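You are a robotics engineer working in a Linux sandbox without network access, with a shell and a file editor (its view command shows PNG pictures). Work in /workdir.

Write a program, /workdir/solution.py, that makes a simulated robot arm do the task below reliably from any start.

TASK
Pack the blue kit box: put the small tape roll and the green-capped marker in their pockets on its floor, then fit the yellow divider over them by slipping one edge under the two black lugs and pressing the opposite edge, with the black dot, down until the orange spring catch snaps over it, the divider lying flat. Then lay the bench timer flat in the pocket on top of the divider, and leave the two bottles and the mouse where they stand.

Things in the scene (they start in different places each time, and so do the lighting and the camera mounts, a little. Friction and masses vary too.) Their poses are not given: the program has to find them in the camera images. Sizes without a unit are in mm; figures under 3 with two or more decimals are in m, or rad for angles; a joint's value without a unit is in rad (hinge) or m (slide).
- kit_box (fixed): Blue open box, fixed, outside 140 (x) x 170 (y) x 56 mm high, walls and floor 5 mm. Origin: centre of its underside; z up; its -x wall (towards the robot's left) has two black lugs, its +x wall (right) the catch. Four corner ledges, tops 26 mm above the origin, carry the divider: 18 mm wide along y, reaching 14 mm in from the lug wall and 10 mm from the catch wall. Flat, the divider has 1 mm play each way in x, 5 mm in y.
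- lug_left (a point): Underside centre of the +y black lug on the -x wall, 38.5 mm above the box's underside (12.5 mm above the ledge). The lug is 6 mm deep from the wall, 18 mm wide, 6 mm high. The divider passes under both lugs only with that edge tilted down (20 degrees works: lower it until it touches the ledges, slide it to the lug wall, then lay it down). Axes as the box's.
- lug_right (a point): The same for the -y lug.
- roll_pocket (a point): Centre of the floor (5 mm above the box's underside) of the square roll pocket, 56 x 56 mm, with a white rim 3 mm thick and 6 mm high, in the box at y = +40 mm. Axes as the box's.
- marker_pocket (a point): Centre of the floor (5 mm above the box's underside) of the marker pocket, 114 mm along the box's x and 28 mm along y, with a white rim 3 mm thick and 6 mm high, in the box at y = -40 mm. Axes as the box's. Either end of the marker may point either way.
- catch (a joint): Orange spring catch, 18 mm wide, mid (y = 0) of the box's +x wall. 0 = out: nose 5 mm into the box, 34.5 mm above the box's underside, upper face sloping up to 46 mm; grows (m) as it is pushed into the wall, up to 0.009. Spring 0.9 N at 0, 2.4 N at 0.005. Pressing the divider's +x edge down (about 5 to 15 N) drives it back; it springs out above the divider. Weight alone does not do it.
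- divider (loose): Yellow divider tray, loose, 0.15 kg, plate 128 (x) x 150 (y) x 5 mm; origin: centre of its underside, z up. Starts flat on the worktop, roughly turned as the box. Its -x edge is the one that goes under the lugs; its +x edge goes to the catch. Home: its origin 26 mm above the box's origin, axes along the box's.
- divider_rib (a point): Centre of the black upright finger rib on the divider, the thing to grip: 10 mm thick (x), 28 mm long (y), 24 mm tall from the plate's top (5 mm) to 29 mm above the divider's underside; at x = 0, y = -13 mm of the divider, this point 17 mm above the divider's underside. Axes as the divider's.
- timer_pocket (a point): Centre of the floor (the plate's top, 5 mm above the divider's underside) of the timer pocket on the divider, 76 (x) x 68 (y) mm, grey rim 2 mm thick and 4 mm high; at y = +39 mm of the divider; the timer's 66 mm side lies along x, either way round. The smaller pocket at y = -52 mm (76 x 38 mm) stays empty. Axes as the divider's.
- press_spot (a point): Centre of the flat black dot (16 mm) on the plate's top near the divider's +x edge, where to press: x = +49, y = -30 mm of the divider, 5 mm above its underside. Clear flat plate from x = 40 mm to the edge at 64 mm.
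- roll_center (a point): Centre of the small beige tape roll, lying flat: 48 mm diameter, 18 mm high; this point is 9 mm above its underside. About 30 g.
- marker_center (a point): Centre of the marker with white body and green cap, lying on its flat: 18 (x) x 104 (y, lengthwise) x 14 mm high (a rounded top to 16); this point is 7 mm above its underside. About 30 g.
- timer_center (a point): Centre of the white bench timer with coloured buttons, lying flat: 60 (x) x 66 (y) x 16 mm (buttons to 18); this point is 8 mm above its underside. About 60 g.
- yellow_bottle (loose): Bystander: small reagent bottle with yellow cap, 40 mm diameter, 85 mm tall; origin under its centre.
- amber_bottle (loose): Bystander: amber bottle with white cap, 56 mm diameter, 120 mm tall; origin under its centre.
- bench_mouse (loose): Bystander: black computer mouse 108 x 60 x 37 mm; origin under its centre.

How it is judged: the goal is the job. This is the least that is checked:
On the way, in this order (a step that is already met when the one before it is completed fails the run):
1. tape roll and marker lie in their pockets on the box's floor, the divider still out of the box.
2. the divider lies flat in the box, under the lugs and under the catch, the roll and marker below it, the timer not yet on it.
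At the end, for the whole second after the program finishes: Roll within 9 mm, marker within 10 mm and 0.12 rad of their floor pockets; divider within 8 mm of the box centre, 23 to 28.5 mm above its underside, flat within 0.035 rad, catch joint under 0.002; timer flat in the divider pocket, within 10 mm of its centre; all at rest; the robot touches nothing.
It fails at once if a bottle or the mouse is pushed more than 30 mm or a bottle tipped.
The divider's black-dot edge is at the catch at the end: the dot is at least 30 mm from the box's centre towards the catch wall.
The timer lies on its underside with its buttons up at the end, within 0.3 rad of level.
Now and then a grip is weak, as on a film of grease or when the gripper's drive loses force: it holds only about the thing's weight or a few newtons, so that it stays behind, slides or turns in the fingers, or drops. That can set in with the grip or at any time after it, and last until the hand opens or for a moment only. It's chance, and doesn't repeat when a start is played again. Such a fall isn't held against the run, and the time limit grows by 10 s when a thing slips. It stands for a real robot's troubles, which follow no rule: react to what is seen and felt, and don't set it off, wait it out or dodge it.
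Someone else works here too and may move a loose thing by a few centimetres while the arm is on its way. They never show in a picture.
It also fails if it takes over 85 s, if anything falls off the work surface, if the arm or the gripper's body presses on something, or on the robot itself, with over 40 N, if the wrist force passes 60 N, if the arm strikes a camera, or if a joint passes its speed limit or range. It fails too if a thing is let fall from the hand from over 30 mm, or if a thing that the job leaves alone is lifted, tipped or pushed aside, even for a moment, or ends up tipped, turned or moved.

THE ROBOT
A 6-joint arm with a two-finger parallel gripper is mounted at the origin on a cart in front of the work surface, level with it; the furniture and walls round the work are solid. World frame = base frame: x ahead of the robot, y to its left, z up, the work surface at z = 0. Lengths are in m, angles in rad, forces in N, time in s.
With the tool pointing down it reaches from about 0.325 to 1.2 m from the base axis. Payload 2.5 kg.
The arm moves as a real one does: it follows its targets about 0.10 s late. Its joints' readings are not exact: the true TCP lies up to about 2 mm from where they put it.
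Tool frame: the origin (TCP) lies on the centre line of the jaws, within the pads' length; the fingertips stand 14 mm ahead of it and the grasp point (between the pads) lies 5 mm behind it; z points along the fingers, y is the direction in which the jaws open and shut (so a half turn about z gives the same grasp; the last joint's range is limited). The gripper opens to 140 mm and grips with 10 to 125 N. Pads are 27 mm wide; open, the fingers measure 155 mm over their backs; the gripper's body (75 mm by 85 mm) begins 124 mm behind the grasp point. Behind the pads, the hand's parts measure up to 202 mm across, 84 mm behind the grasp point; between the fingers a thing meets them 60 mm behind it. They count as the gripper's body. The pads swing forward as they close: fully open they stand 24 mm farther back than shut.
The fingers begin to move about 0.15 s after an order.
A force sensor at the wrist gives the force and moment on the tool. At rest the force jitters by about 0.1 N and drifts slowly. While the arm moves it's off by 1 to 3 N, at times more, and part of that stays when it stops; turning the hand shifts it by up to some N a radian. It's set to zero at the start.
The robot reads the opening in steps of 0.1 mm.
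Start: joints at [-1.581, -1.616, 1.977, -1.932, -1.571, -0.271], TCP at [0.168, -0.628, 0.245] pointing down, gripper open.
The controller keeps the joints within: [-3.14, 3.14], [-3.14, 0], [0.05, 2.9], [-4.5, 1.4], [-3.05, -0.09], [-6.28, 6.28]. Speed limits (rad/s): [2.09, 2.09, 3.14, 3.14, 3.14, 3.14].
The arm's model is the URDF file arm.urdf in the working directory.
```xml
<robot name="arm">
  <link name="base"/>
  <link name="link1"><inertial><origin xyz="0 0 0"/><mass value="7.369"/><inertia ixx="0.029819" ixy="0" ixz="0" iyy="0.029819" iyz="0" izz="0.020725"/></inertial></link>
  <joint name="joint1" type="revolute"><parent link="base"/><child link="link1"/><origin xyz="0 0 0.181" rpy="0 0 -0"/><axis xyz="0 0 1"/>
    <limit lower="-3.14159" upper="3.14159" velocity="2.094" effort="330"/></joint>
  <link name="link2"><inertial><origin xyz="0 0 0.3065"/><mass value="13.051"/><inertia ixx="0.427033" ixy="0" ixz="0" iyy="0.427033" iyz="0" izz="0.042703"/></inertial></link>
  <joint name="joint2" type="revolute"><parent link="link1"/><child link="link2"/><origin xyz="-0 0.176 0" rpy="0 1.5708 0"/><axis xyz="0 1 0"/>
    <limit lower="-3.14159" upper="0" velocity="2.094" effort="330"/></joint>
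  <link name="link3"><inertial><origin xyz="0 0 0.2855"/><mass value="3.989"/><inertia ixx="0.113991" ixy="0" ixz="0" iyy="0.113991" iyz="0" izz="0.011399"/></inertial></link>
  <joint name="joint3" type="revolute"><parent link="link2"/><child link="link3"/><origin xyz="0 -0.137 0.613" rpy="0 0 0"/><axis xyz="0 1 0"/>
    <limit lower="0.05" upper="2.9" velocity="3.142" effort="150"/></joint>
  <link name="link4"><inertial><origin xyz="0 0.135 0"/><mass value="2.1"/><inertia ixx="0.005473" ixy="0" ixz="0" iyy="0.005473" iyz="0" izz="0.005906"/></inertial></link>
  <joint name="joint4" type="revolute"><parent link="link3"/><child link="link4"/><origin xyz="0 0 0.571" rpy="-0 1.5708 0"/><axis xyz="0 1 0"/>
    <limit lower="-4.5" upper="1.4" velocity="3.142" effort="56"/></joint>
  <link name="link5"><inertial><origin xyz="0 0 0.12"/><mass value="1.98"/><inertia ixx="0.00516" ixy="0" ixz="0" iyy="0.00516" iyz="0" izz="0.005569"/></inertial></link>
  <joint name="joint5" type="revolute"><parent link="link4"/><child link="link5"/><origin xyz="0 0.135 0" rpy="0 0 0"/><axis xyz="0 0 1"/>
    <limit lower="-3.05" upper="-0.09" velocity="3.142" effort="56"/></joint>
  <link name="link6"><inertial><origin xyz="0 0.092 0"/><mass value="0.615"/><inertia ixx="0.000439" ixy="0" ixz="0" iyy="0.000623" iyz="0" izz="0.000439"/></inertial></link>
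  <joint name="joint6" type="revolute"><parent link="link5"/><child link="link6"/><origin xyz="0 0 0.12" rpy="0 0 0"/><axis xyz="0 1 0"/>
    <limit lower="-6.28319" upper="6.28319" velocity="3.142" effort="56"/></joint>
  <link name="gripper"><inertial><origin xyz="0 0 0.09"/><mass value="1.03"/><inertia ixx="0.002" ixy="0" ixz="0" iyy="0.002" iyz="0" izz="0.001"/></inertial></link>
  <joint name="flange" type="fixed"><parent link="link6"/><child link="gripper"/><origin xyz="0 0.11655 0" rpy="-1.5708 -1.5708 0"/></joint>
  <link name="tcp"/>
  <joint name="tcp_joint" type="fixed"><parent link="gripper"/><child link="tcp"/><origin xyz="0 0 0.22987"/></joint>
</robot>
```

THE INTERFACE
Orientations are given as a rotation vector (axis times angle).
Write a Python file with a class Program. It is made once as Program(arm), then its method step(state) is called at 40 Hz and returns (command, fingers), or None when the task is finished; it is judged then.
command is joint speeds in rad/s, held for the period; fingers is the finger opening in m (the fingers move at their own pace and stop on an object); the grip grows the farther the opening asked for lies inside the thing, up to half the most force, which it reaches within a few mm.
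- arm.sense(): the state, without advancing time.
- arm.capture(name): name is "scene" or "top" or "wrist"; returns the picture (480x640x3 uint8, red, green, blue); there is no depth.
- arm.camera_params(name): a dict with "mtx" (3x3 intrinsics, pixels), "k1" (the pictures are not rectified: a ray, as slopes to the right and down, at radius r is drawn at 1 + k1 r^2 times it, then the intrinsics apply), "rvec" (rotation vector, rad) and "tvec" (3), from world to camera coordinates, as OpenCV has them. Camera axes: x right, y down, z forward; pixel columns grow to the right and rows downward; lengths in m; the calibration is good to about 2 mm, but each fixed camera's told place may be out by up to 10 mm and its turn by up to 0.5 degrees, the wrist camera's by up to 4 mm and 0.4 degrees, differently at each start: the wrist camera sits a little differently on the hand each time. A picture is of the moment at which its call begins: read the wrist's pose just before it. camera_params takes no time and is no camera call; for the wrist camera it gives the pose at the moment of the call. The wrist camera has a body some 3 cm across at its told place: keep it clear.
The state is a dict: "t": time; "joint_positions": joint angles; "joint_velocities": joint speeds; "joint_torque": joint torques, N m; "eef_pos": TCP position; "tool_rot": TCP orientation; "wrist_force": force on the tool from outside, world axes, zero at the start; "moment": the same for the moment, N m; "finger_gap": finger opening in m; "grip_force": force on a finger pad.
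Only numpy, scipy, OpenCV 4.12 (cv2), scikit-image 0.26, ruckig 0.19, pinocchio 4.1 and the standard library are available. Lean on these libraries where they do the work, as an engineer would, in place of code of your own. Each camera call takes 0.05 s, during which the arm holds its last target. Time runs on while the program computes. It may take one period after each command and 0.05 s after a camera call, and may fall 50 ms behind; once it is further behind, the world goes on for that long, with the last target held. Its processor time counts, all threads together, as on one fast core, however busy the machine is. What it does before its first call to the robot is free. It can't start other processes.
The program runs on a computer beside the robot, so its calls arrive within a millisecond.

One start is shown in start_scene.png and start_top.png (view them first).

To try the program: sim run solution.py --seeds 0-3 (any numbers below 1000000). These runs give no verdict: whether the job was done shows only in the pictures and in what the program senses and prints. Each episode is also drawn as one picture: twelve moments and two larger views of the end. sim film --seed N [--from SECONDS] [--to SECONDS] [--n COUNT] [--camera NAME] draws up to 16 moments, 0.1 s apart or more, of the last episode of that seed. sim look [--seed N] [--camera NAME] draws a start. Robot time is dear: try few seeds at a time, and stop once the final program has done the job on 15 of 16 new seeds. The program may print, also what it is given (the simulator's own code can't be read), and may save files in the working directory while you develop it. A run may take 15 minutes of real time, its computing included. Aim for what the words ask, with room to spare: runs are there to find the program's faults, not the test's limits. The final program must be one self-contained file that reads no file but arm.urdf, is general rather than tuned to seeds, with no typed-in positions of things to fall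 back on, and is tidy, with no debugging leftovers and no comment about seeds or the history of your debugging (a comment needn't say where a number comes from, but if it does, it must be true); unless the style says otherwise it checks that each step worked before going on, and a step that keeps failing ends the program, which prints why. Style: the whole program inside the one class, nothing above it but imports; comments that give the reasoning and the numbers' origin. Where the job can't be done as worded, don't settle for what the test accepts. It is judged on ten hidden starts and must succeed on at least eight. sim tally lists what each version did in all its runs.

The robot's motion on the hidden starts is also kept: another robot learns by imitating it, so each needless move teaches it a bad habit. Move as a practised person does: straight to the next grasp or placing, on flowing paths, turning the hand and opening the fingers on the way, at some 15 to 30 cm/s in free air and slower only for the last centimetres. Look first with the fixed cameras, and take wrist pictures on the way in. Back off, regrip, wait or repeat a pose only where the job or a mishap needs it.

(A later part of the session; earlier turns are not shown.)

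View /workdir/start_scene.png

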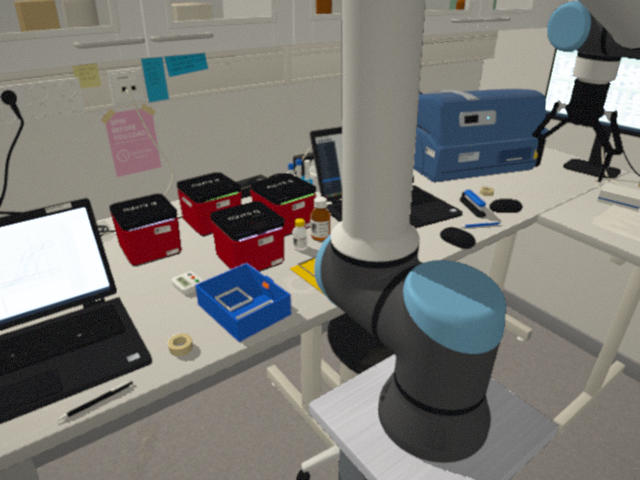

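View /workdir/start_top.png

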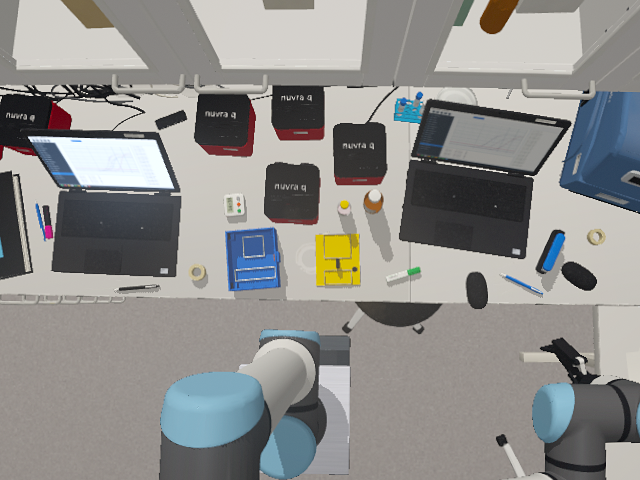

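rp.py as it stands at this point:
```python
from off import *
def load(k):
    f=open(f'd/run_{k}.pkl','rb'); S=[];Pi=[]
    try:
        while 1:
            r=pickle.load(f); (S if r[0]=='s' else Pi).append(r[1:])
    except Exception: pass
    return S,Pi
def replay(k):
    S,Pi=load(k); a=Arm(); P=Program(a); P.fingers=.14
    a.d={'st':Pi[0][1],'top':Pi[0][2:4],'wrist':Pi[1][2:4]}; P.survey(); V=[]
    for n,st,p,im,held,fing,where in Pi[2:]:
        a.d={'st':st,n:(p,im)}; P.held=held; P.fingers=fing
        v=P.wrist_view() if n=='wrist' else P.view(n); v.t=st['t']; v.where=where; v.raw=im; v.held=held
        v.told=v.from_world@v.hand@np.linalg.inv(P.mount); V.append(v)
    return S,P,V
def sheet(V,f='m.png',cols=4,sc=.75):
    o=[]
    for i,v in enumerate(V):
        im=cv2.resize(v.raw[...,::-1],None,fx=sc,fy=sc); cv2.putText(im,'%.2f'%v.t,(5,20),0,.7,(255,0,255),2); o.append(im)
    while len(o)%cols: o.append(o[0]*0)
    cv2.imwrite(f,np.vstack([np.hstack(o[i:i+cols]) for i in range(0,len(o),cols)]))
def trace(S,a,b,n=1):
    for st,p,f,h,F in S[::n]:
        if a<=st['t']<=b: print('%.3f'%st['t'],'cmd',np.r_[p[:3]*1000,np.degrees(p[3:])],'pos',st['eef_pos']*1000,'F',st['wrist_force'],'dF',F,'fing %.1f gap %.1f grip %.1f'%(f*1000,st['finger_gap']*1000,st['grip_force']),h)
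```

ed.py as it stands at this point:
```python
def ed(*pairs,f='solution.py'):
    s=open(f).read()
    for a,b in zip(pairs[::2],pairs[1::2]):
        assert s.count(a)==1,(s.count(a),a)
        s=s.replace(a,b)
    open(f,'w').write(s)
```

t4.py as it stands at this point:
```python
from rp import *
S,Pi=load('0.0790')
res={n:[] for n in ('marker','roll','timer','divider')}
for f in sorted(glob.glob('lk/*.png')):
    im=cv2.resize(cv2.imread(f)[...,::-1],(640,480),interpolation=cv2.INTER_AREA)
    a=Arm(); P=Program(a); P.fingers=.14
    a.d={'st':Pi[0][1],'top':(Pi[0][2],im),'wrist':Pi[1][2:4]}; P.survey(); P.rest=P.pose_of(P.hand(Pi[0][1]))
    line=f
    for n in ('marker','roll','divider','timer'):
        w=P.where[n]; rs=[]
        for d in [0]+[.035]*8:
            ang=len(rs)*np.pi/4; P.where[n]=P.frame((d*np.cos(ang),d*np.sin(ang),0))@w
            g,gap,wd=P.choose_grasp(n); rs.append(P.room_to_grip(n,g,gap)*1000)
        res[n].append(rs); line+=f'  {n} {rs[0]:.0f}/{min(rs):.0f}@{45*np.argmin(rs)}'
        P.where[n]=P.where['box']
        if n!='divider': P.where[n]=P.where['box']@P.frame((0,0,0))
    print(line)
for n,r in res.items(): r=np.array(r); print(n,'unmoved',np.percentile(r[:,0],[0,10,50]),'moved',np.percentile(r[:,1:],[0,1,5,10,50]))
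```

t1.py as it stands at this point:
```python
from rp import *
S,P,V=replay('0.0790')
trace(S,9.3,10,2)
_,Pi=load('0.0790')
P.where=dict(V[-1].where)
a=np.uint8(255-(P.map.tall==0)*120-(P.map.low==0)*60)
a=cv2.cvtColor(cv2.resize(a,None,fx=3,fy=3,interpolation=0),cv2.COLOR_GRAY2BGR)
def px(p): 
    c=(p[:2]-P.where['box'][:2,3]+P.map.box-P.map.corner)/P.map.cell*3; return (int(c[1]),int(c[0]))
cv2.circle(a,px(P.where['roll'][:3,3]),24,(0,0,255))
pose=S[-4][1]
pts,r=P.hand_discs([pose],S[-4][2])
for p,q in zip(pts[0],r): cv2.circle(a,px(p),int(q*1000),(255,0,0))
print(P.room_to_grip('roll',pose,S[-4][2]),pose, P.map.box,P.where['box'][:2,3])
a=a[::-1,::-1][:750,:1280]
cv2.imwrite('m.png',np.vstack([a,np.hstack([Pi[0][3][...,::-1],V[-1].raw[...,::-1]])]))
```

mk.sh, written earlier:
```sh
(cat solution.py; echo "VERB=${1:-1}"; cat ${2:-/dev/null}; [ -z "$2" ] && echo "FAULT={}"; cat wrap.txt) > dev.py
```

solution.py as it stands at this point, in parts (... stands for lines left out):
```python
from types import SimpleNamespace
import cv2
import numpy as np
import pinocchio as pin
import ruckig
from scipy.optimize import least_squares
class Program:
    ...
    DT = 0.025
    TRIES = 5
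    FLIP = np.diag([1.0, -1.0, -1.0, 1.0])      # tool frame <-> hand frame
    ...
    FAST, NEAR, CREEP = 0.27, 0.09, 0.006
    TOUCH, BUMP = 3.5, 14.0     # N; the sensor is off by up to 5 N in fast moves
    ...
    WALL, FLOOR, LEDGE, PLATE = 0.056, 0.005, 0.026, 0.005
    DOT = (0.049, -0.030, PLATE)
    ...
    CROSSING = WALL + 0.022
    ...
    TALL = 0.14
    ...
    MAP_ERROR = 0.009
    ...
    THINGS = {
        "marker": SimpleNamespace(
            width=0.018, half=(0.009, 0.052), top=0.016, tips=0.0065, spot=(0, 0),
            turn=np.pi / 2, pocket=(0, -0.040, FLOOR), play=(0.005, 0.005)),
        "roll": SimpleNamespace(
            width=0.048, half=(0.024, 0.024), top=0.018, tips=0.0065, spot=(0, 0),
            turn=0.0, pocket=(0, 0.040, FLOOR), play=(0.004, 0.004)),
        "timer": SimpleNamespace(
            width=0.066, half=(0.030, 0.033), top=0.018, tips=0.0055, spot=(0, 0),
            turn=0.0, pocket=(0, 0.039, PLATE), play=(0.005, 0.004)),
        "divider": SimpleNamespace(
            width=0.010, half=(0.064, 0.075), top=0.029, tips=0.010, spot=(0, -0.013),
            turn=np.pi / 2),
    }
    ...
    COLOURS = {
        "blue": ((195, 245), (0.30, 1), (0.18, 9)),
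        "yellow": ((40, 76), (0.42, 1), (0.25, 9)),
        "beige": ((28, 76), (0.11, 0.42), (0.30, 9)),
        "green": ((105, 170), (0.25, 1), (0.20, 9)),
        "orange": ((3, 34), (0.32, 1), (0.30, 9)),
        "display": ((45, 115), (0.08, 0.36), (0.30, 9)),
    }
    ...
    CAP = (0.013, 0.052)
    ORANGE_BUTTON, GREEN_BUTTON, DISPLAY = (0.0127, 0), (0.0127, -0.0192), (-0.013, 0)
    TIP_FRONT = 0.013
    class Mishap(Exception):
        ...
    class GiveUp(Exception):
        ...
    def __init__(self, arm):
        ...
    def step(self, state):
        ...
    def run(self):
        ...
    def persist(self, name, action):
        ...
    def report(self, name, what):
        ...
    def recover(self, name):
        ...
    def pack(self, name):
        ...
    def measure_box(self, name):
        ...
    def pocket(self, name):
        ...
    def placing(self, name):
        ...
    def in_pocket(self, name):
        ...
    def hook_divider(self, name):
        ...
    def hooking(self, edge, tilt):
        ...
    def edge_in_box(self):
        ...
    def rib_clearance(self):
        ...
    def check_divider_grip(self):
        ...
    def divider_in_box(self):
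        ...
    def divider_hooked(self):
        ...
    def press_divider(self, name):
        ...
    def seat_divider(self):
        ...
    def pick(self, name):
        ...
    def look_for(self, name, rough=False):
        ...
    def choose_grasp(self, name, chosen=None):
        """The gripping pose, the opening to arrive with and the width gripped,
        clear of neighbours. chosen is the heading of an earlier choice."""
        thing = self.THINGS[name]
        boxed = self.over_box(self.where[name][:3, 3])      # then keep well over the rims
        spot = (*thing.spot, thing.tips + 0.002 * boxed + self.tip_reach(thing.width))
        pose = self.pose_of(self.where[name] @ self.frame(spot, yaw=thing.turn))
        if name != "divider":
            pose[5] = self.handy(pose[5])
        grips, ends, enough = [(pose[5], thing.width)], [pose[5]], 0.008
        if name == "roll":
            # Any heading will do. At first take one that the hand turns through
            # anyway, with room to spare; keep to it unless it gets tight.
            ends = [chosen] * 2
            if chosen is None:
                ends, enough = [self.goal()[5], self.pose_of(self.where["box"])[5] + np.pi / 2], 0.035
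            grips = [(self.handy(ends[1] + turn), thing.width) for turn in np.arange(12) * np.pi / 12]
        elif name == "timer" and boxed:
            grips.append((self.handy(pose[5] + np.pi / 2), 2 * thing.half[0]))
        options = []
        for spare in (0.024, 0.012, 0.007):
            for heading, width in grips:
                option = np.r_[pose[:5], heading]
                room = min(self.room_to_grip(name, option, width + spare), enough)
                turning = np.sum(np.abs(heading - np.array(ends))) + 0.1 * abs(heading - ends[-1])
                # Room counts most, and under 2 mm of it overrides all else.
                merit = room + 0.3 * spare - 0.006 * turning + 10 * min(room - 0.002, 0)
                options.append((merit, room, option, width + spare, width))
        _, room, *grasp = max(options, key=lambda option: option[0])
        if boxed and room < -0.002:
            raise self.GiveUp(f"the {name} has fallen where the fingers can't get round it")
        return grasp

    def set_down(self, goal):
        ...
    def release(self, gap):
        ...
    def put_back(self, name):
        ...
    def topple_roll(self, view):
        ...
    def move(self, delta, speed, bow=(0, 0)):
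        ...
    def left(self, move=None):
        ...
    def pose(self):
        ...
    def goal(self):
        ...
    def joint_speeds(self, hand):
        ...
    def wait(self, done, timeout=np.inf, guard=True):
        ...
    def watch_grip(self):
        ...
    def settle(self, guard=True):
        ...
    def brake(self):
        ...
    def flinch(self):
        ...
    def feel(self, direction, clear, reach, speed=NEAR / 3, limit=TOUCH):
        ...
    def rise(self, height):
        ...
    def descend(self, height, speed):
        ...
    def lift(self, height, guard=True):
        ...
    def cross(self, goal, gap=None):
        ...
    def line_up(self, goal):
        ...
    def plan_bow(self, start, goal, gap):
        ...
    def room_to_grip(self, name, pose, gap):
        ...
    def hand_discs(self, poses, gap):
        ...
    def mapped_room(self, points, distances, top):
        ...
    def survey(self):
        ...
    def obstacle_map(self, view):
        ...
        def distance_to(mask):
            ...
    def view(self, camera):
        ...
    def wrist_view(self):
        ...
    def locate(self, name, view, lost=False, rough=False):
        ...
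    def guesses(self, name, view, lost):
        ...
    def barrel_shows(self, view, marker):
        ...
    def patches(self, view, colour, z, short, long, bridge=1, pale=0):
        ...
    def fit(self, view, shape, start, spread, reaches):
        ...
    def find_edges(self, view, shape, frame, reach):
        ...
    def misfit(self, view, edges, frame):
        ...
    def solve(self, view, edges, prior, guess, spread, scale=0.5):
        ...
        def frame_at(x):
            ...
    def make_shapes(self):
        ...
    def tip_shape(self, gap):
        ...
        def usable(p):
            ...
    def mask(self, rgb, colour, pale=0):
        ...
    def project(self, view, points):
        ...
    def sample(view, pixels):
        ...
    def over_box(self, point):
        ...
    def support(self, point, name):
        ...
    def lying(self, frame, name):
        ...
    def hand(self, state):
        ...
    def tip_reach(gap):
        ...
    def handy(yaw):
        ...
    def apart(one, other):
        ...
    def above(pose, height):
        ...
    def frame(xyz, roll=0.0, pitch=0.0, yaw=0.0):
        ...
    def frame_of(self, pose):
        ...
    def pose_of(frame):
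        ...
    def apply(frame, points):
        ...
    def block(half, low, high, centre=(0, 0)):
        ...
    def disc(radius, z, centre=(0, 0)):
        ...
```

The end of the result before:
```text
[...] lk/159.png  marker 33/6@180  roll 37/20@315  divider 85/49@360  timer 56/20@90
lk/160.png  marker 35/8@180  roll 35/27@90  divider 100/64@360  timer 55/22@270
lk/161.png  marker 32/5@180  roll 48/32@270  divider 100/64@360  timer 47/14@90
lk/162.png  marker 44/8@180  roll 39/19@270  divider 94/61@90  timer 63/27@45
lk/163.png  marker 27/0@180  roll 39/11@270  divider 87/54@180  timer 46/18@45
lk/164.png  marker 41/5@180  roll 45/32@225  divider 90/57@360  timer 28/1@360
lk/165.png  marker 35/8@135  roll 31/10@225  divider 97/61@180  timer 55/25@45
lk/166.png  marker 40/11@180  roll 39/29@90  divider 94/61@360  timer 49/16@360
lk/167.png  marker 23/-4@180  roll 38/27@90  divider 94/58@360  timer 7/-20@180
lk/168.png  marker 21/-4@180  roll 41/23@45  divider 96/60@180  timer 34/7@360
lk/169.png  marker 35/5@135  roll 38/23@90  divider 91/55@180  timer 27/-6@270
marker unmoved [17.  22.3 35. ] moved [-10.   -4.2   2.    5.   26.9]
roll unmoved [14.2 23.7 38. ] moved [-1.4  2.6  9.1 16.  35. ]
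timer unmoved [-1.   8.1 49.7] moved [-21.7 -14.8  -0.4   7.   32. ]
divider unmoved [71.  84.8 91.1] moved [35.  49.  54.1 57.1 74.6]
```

```bash
cd /workdir && cat > t5.py <<'E'
from rp import *
S,Pi=load('0.0790'); o=[]
for sd,an in ((100,180),(104,225),(107,180),(108,225),(153,0),(169,270),(120,225),(131,180)):
    n={120:'roll',131:'marker'}.get(sd,'timer')
    im=cv2.imread(f'lk/{sd}.png')[...,::-1].copy()
    a=Arm(); P=Program(a); P.fingers=.14
    a.d={'st':Pi[0][1],'top':(Pi[0][2],im),'wrist':Pi[1][2:4]}; P.survey(); P.rest=P.pose_of(P.hand(Pi[0][1]))
    v=P.view('top')
    d=.035*(an>0); P.where[n]=P.frame((d*np.cos(np.radians(an)),d*np.sin(np.radians(an)),0))@P.where[n]
    g,gap,wd=P.choose_grasp(n); pts,r=P.hand_discs([g],gap)
    c=P.project(v,P.where[n][:3,3]); k=4
    big=cv2.resize(im[...,::-1],None,fx=k,fy=k,interpolation=cv2.INTER_CUBIC)
    grid=P.map.corner+P.map.cell*np.argwhere(P.map.tall==0)
    for q in P.project(v,np.c_[grid,np.zeros(len(grid))]): cv2.circle(big,(int(q[0]*k),int(q[1]*k)),1,(255,0,255))
    for p,q in zip(pts[0],r):
        u=P.project(v,np.r_[p[:2],0])*k; cv2.circle(big,(int(u[0]),int(u[1])),int(q/.0028*k),(0,160,0),1)
    x,y=(c*k).astype(int); o.append(big[y-220:y+220,x-220:x+220]); print(sd,mm(P,P.where[n]),gap)
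cv2.imwrite('m.png',np.vstack([np.hstack(o[:4]),np.hstack(o[4:])]))
E
python t5.py
```

View /workdir/m.png

```text
100 [623.7 227.3   0.    0.    0.  -80.5] 0.07300000000000001
104 [629.1 175.8   0.    0.    0.  -89.9] 0.07300000000000001
107 [598.  181.2   0.    0.    0.  -94.5] 0.07300000000000001
108 [ 631.9  166.5    0.     0.     0.  -104. ] 0.07300000000000001
153 [426.  328.8   0.    0.    0.  -80.5] 0.07300000000000001
169 [690.5 152.    0.    0.    0.  -78.8] 0.09
120 [621.8 187.9   0.    0.   -0.    0. ] 0.055
131 [ 386.4 -308.3    0.     0.     0.  -158.4] 0.03
```

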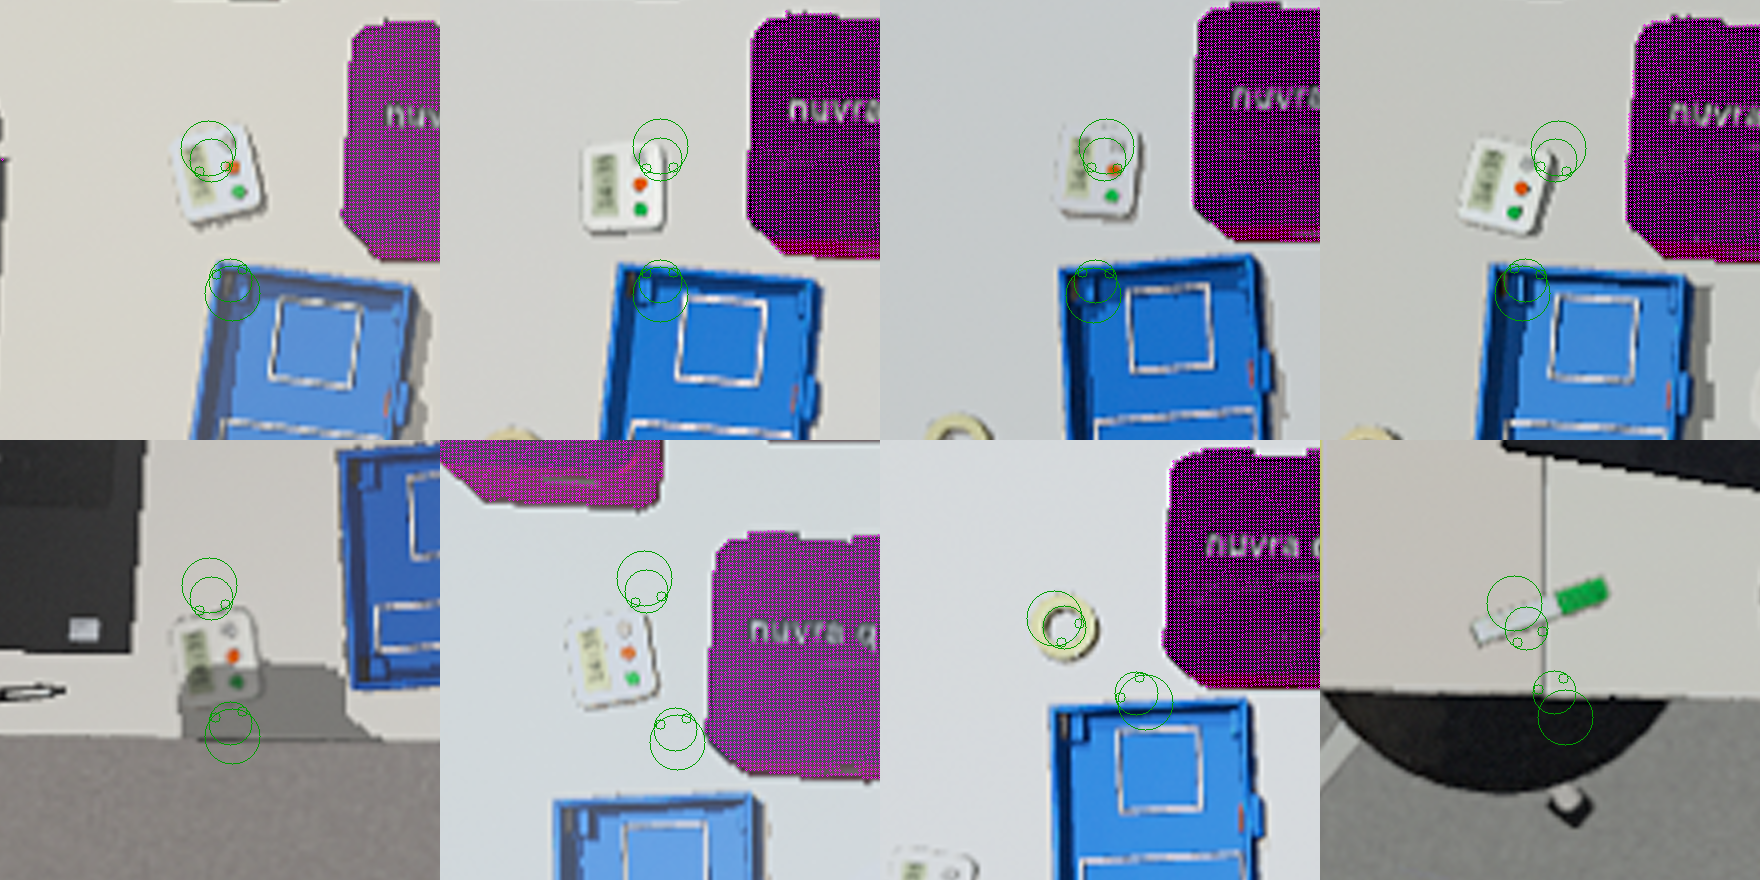

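```bash
cd /workdir && cat > e2.py <<'E'
from ed import ed
ed('''        elif name == "timer" and boxed:
''','''        elif name == "timer" and self.apart(self.where[name], self.where["box"]) < 0.155:
            # Tight against a wall or the rib, it can only be fetched out crosswise.
''')
ed('''                options.append((merit, room''','''                merit -= 0.01 * (width != thing.width)
                options.append((merit, room''')
E
python e2.py; python t4.py | tail -4; cat > t6.py <<'E'
from rp import *
S,Pi=load('0.0790')
for f in sorted(glob.glob('lk/*.png')):
    im=cv2.imread(f)[...,::-1].copy()
    a=Arm(); P=Program(a); P.fingers=.14
    a.d={'st':Pi[0][1],'top':(Pi[0][2],im),'wrist':Pi[1][2:4]}; P.survey(); P.rest=P.pose_of(P.hand(Pi[0][1]))
    P.where['roll']=P.where['marker']=P.where['divider']=P.where['box']
    g,gap,w=P.choose_grasp('timer')
    if gap<.089: print(f,gap,w,P.room_to_grip('timer',g,gap))
E
python t6.py; sh mk.sh 1; sim run dev.py --seeds 1000; python t1.py | tail -1
```

```text
marker unmoved [17.  22.3 35. ] moved [-10.   -4.2   2.    5.   26.9]
roll unmoved [14.2 23.7 38. ] moved [-1.4  2.6  9.1 16.  35. ]
timer unmoved [-1.   8.1 49.7] moved [-18.8  -8.    2.    7.   32. ]
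divider unmoved [71.  84.8 91.1] moved [35.  49.  54.1 57.1 74.6]
lk/104.png 0.07300000000000001 0.066 0.003246650186454564
lk/108.png 0.07300000000000001 0.066 0.003860793790953637
lk/117.png 0.07300000000000001 0.066 0.008254458376769164
lk/153.png 0.07300000000000001 0.066 -0.0009999995082616807
seed 1000: ran (37.23 s, 0.11 s of it while the program computed)
  peaks (forces smoothed over 0.04 s; joint_speed as a share of its limit): {'wrist_N': 18.43, 'joint_speed': 0.44}; upsets: ['roll was moved 30 mm at 7.7 s']
  printed:
    log 0.0790
       [0.00] locate box True [463.9, -124.8, 0.0, 0.0, 0.0, -94.2] inbox 
       [1.90] locate marker True [424.6, -321.9, 0.0, 0.0, -0.0, 166.4] inbox 
       [2.38] locate marker True [424.3, -322.1, 0.0, 0.0, -0.0, 166.6] inbox 
       [3.35] picked marker gap 16.2 F 34 mount [0.7, -0.6, 0.8, -0.0, -0.0, -0.0]
       [4.67] locate box True [457.2, -127.8, 0.0, 0.0, 0.0, -93.9] inbox 
       [5.15] locate box True [457.5, -127.4, 0.0, 0.0, 0.0, -93.8] inbox 
       [6.40] feel True F [-0.   0.5  4.2] obj [-0.0, -40.0, 5.2, -0.0, -0.0, -90.0] 
       [6.95] locate box True [457.6, -127.1, 0.0, 0.0, 0.0, -93.8] inbox 
       [6.95] locate marker True [417.5, -124.9, 5.0, 0.0, -0.0, 176.0] inbox [0.4, -40.2, 5.0, 0.0, 0.0, -90.1]
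       [8.72] locate roll True [405.5, 313.8, 0.0, 0.0, 0.0, -8.3] inbox 
       [9.40] locate roll True [405.3, 314.6, 0.0, 0.0, 0.0, -11.4] inbox 
       [10.40] picked roll gap 45.9 F 24 mount [0.6, -0.6, 0.5, 0.0, -0.0, 0.0]
       [14.10] feel True F [-1.5  0.7  5.7] obj [0.0, 40.0, 5.2, -0.0, -0.0, 157.4] 
       [14.68] locate box True [457.4, -128.0, 0.0, 0.0, 0.0, -93.9] inbox 
       [14.68] locate roll True [497.5, -129.9, 5.0, 0.0, 0.0, -0.0] inbox [-0.8, 40.1, 5.0, 0.0, -0.0, 93.9]
       [15.88] locate divider True [457.1, 121.2, 0.0, 0.0, 0.0, -86.3] inbox 
       [16.30] locate divider True [457.0, 121.0, 0.0, 0.0, 0.0, -86.3] inbox 
       [17.38] picked divider gap 8.3 F 34 mount [0.6, -0.6, 0.5, 0.0, -0.0, 0.0]
    17.8 s, divider: it has slipped out of the fingers
       [18.40] locate divider True [456.7, 120.8, 0.0, 0.0, 0.0, -86.2] inbox 
       [18.40] locate divider True [456.8, 120.7, 0.0, 0.0, 0.0, -86.3] inbox 
       [18.98] locate divider True [456.5, 120.9, 0.0, 0.0, 0.0, -86.2] inbox 
       [20.08] picked divider gap 8.3 F 34 mount [0.6, -0.6, 0.5, 0.0, -0.0, 0.0]
       [21.61] inhand [-0.0, 0.0, 0.0, 0.0, -0.0, 0.0]
       [22.78] feel True F [-0.6 -0.7  3.9] obj [6.1, 0.6, 50.0, 0.1, -20.1, -0.0] [-54.   28.3]
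       [22.78] inhand [-1.4, -0.2, -5.0, 1.1, 0.3, -0.4]
       [23.81] feel True F [-0.2 -3.5  0.7] obj [-3.2, 1.0, 46.4, 1.4, -19.8, -0.5] [-63.2  24.7]
       [25.23] locate divider True [458.1, -127.2, 33.8, 0.7, -4.5, -93.8] inbox [-0.8, 0.6, 33.8, 0.7, -4.5, 0.1]
       [27.66] feel True F [-3.9  4.  18.3] obj 45.1 
       [27.98] locate divider True [458.2, -127.3, 27.6, 0.9, -0.7, -93.6] inbox [-0.7, 0.7, 27.6, 0.9, -0.7, 0.3]
       [27.98] bow [-0.04659271  0.02729687]
       [29.91] locate timer True [632.8, 189.2, 0.0, 0.0, 0.0, -75.8] inbox 
       [30.43] locate timer True [632.7, 189.3, 0.0, 0.0, 0.0, -76.0] inbox 
       [31.46] picked timer gap 64.2 F 34 mount [0.6, -0.6, 0.6, 0.0, -0.0, 0.1]
       [31.86] bow [-0.08283326  0.03519448]
       [34.93] feel True F [-0.3  0.8  3.8] obj [-1.0, 39.7, 31.4, 0.0, 0.0, 90.3] 
       [35.43] locate timer True [496.5, -129.6, 31.0, 0.0, 0.0, -3.7] inbox [-1.0, 39.1, 31.0, 0.0, -0.0, 90.2]
seed 1000 drawn, picture: /workdir/pics/film_68_1000.png
1 run
0.047497692346572876 [ 0.5 -0.1  0.1  0.   0.  -0.1] [ 0.5 -0.1] [ 0.5 -0.1]
```

```bash
cd /workdir && python - <<'E'
from rp import *
S,P,V=replay('0.0790'); trace(S,8.6,10.3,8)
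E
sim film --seed 1000 --from 8.6 --to 10.4 --n 8 --camera wrist
```

```text
8.800 cmd [424.6 279.8  92.   -0.    0.  -79.3] pos [424.6 266.   92.1] F [ 0.2  2.6 -0.7] dF [-0.2  3.4 -0.5] fing 72.0 gap 72.0 grip 0.0 None
9.000 cmd [416.5 301.6  91.9  -0.    0.  -78.8] pos [422.7 290.   92.1] F [ 0.9 -0.7 -0.2] dF [ 0.8  0.3 -0. ] fing 72.0 gap 72.0 grip 0.0 None
9.200 cmd [405.9 313.3  78.5   0.    0.  -78.8] pos [411.1 307.9  88.9] F [ 0.2 -0.4  0.3] dF [-0.1 -0.   0. ] fing 72.0 gap 72.0 grip 0.0 None
9.400 cmd [405.5 313.8  54.3   0.    0.  -78.8] pos [405.7 313.7  67.2] F [-0.  -1.3  0.8] dF [-0.1 -0.8  0.8] fing 72.0 gap 72.0 grip 0.0 None
9.650 cmd [405.3 314.6  41.    0.    0.  -78.8] pos [405.4 314.4  49.3] F [ 0.3 -0.3  0.8] dF [0.3 0.1 0.7] fing 72.0 gap 72.0 grip 0.0 None
9.850 cmd [405.3 314.6  23.5   0.    0.  -78.8] pos [405.4 314.6  33.5] F [-0.9 -1.2  0.6] dF [-1.  -0.6  0.3] fing 72.0 gap 72.0 grip 0.0 None
10.050 cmd [405.3 314.6  18.8   0.    0.  -78.8] pos [405.1 314.5  20. ] F [ 0.3 -0.8 -0.6] dF [ 0.4 -0.3 -0.7] fing 45.0 gap 72.0 grip 0.0 None
10.250 cmd [405.3 314.6  18.8   0.    0.  -78.8] pos [405.3 314.6  18.8] F [ 0.2 -0.1 -0.3] dF [ 0.1  0.2 -0.2] fing 45.0 gap 55.9 grip 0.0 None
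picture: /workdir/pics/part_2_1000.png
```

```bash
cd /workdir && sim run solution.py --seeds 2000-2007
```

```text
seed 2000: ran (5.57 s, 0.07 s of it while the program computed)
  peaks (forces smoothed over 0.04 s; joint_speed as a share of its limit): {'wrist_N': 2.73, 'joint_speed': 0.21}
  printed:
    2.3 s, marker: the marker is not where it was last seen
    Stopped at 4.2 s: the marker is nowhere to be seen the right way up
seed 2001: ran (34.36 s, 0.06 s of it while the program computed)
  peaks (forces smoothed over 0.04 s; joint_speed as a share of its limit): {'wrist_N': 19.78, 'joint_speed': 0.51}
seed 2002: ran (34.63 s, 0.06 s of it while the program computed)
  peaks (forces smoothed over 0.04 s; joint_speed as a share of its limit): {'wrist_N': 20.11, 'joint_speed': 0.53}
seed 2003: ran (40.19 s, 0.32 s of it while the program computed)
  peaks (forces smoothed over 0.04 s; joint_speed as a share of its limit): {'wrist_N': 20.74, 'joint_speed': 0.5}
  printed:
    17.4 s, divider: it has slipped out of the fingers
    21.0 s, divider: it has slipped out of the fingers
seed 2004: ran (34.53 s)
  peaks (forces smoothed over 0.04 s; joint_speed as a share of its limit): {'wrist_N': 18.58, 'joint_speed': 0.46}; upsets: ['roll was moved 35 mm at 7.8 s']
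seed 2005: ran (35.22 s, 0.19 s of it while the program computed)
  peaks (forces smoothed over 0.04 s; joint_speed as a share of its limit): {'wrist_N': 18.14, 'joint_speed': 0.62}; upsets: ['roll was moved 27 mm at 5.9 s']
  printed:
    17.0 s, divider: it has slipped out of the fingers
seed 2006: ran (32.05 s)
  peaks (forces smoothed over 0.04 s; joint_speed as a share of its limit): {'wrist_N': 19.96, 'joint_speed': 0.63}; upsets: ['roll was moved 24 mm at 5.5 s']
seed 2007: ran (34.3 s, 0.05 s of it while the program computed)
  peaks (forces smoothed over 0.04 s; joint_speed as a share of its limit): {'wrist_N': 19.69, 'joint_speed': 0.55}; upsets: ['roll was moved 34 mm at 8.0 s']
seed 2000 drawn, picture: /workdir/pics/film_76_2000.png
seed 2001 drawn, picture: /workdir/pics/film_76_2001.png
seed 2002 drawn, picture: /workdir/pics/film_76_2002.png
seed 2003 drawn, picture: /workdir/pics/film_76_2003.png
seed 2004 drawn, picture: /workdir/pics/film_76_2004.png
seed 2005 drawn, picture: /workdir/pics/film_76_2005.png
seed 2006 drawn, picture: /workdir/pics/film_76_2006.png
seed 2007 drawn, picture: /workdir/pics/film_76_2007.png
8 run
```

```bash
cd /workdir && sim run dev.py --seeds 2000 | tee o.txt; k=$(grep -o 'log [0-9.]*' o.txt | cut -d' ' -f2); python - <<E
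from rp import *
S,Pi=load('$k')
o=[p[3][...,::-1] for p in Pi]
while len(o)%3:o.append(o[0]*0)
cv2.imwrite('m.png',np.vstack([np.hstack(o[i:i+3]) for i in range(0,len(o),3)]))
S,P,V=replay('$k'); print({k:mm(P,v) for k,v in P.where.items()})
E
```

View /workdir/m.png

```text
seed 2000: ran (5.5 s)
  peaks (forces smoothed over 0.04 s; joint_speed as a share of its limit): {'wrist_N': 2.73, 'joint_speed': 0.21}
  printed:
    log 0.1081
       [0.00] locate box True [463.3, -119.6, 0.0, 0.0, 0.0, -90.1] inbox 
       [1.77] locate marker False [417.8, -353.6, 0.0, 0.0, -0.0, 178.6] inbox 
       [2.23] locate marker False [417.8, -353.6, 0.0, 0.0, -0.0, 178.6] inbox 
    2.2 s, marker: the marker is not where it was last seen
       [2.33] locate marker False [417.8, -353.6, 0.0, 0.0, -0.0, 178.6] inbox 
       [2.73] locate marker False [417.8, -353.6, 0.0, 0.0, -0.0, 178.6] inbox 
       [4.10] locate marker False [417.8, -353.6, 0.0, 0.0, -0.0, 178.6] inbox 
    Stopped at 4.1 s: the marker is nowhere to be seen the right way up
seed 2000 drawn, picture: /workdir/pics/film_77_2000.png
1 run
{'box': array([ 463.3, -119.6,    0. ,    0. ,    0. ,  -90.1]), 'divider': array([462.8, 129.3,   0. ,   0. ,   0. , -91.3]), 'marker': array([ 417.8, -353.6,    0. ,    0. ,   -0. ,  178.6]), 'roll': array([401.3, 278.1,   0. ,   0. ,  -0. ,   0. ]), 'timer': array([611.8, 179.3,   0. ,   0. ,   0. , -89.7])}
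```

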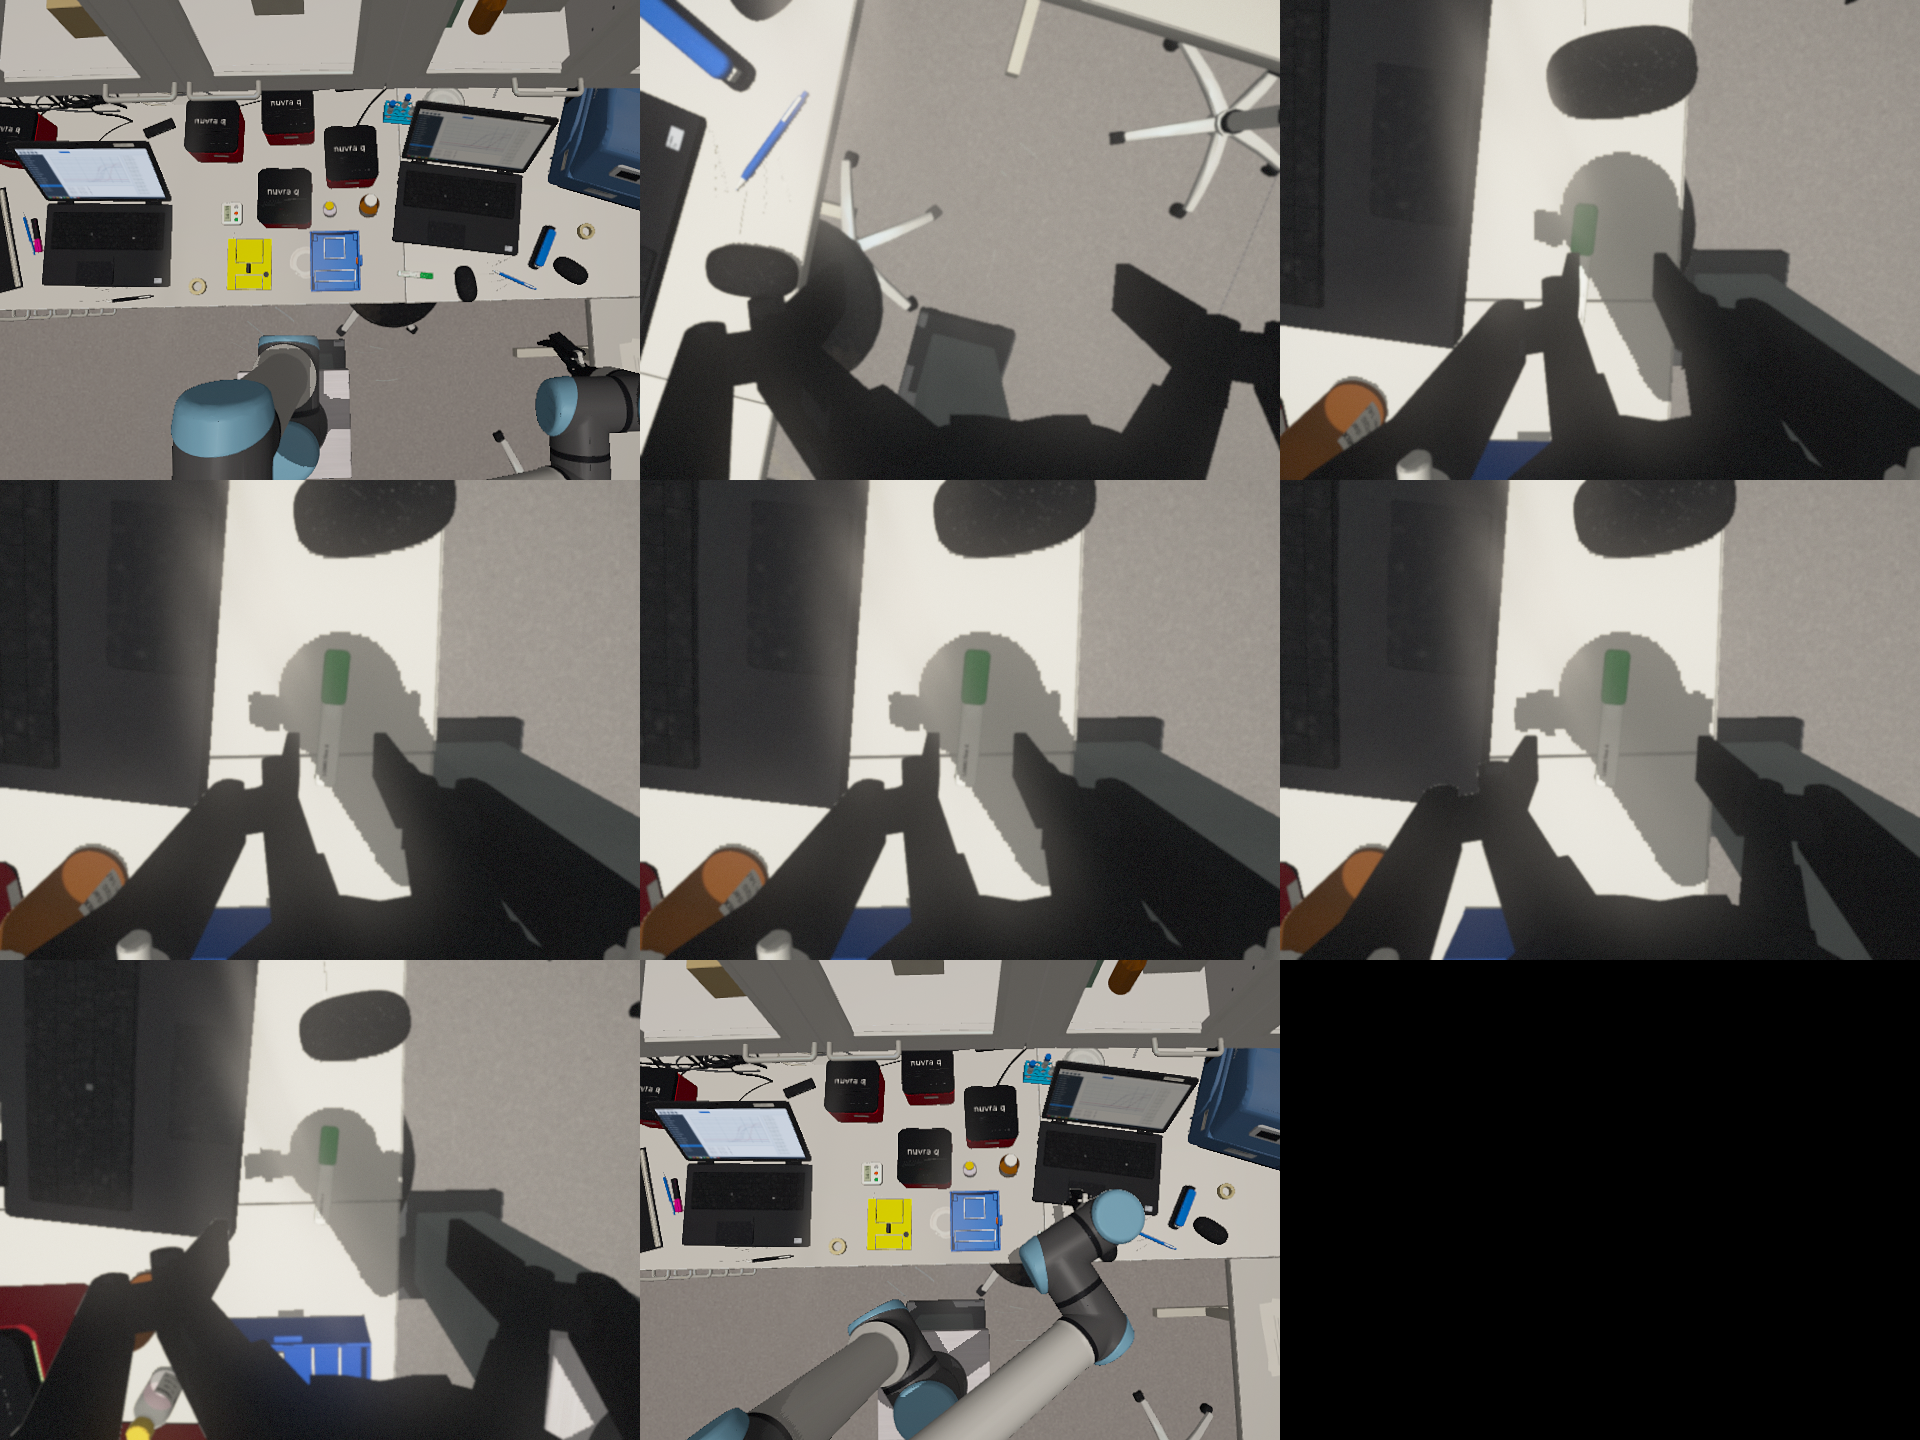

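```bash
cd /workdir && cat > t7.py <<'E'
from rp import *
np.set_printoptions(precision=2)
S,P,V=replay('0.1081')
v=V[1]; hsv=cv2.cvtColor(v.image,cv2.COLOR_RGB2HSV)
print(hsv[175:222:10,322:352:4].transpose(2,0,1)); print(v.image[195,335], v.raw[195,335], v.raw[195,370],v.raw[100,330])
print(v.raw[100,120:240:8,1]); print(v.raw[400,350:600:12,1]); print(v.raw[260:300:6,290,1])
# haze model: raw on black fingers against blur of picture
for g in (1,2.2):
  im=(v.raw[...,1]/255.)**g
  m=np.zeros(im.shape,bool); m[430:,300:600]=1; m[330:,430:520]=1; m[320:,262:290]=1; m[400:,150:220]=1; m&=v.raw.max(-1)<110
  for thr in (0,.3,.5,.6,.7):
    for s in (10,20,30,45):
      b=cv2.GaussianBlur(np.maximum(im-thr**g,0),(0,0),s); A=np.c_[b[m],np.ones(m.sum())]; c,*_=np.linalg.lstsq(A,im[m],rcond=None)
      print(g,thr,s,c,'%.3f'%(np.std(im[m]-A@c)/np.std(im[m])))
E
python t7.py
```

```text
[[[ 49.43 115.53 124.65 118.26 122.16 126.   124.   111.2 ]
  [ 83.81 123.39 123.05 124.61 129.91 129.82 125.54  88.04]
  [ 94.37 125.99 120.9  122.4  123.63 125.63 123.77  54.26]
  [107.46 124.52 123.67 127.43 126.57 127.54 129.39  26.11]
  [116.43 124.39 123.83 125.89 129.32 124.59 110.94  39.96]]

 [[  0.04   0.19   0.26   0.25   0.26   0.27   0.27   0.09]
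  [  0.03   0.22   0.24   0.26   0.28   0.28   0.29   0.06]
  [  0.08   0.22   0.22   0.24   0.28   0.28   0.27   0.02]
  [  0.11   0.19   0.21   0.23   0.25   0.28   0.24   0.04]
  [  0.15   0.19   0.2    0.21   0.24   0.25   0.12   0.03]]

 [[  0.63   0.49   0.53   0.5    0.5    0.5    0.5    0.54]
  [  0.59   0.52   0.52   0.52   0.5    0.49   0.49   0.56]
  [  0.57   0.51   0.51   0.49   0.48   0.5    0.47   0.58]
  [  0.53   0.52   0.51   0.47   0.47   0.48   0.49   0.59]
  [  0.53   0.51   0.5    0.48   0.47   0.48   0.51   0.57]]]
[0.36 0.49 0.37] [ 83 111  81] [135 132 125] [233 230 221]
[ 38  43  43  41  46  60  63  69  76  79  86  98 111 220 222]
[228 228 227 228 128  59  49  38  24  24  30  22  20  16  19  25  22  22  14  23  22]
[82 78 76 70 70 68 68]
1 0 10 [0.65 0.04] 0.529
1 0 20 [0.54 0.04] 0.533
1 0 30 [0.49 0.04] 0.550
1 0 45 [0.46 0.04] 0.603
1 0.3 10 [0.97 0.12] 0.845
1 0.3 20 [1.01 0.11] 0.675
1 0.3 30 [0.93 0.1 ] 0.606
1 0.3 45 [0.86 0.09] 0.611
1 0.5 10 [1.49 0.13] 0.870
1 0.5 20 [1.55 0.11] 0.702
1 0.5 30 [1.44 0.11] 0.631
1 0.5 45 [1.38 0.09] 0.617
1 0.6 10 [2.02 0.13] 0.878
1 0.6 20 [2.11 0.11] 0.712
1 0.6 30 [1.97 0.11] 0.639
1 0.6 45 [1.9 0.1] 0.620
1 0.7 10 [3.12 0.13] 0.886
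1 0.7 20 [3.25 0.12] 0.721
1 0.7 30 [3.03 0.11] 0.647
1 0.7 45 [2.94 0.1 ] 0.624
2.2 0 10 [0.23 0.01] 0.727
2.2 0 20 [0.18 0.01] 0.672
2.2 0 30 [0.16 0.01] 0.685
2.2 0 45 [0.14 0.  ] 0.728
2.2 0.3 10 [0.24 0.01] 0.823
2.2 0.3 20 [0.22 0.01] 0.706
2.2 0.3 30 [0.19 0.01] 0.696
2.2 0.3 45 [0.17 0.  ] 0.730
2.2 0.5 10 [0.3  0.01] 0.850
2.2 0.5 20 [0.28 0.01] 0.727
2.2 0.5 30 [0.24 0.01] 0.710
2.2 0.5 45 [0.22 0.01] 0.733
2.2 0.6 10 [0.37 0.01] 0.861
2.2 0.6 20 [0.35 0.01] 0.736
2.2 0.6 30 [0.3  0.01] 0.715
2.2 0.6 45 [0.28 0.01] 0.735
2.2 0.7 10 [0.52 0.01] 0.870
2.2 0.7 20 [0.49 0.01] 0.745
2.2 0.7 30 [0.43 0.01] 0.721
2.2 0.7 45 [0.4  0.01] 0.738
```

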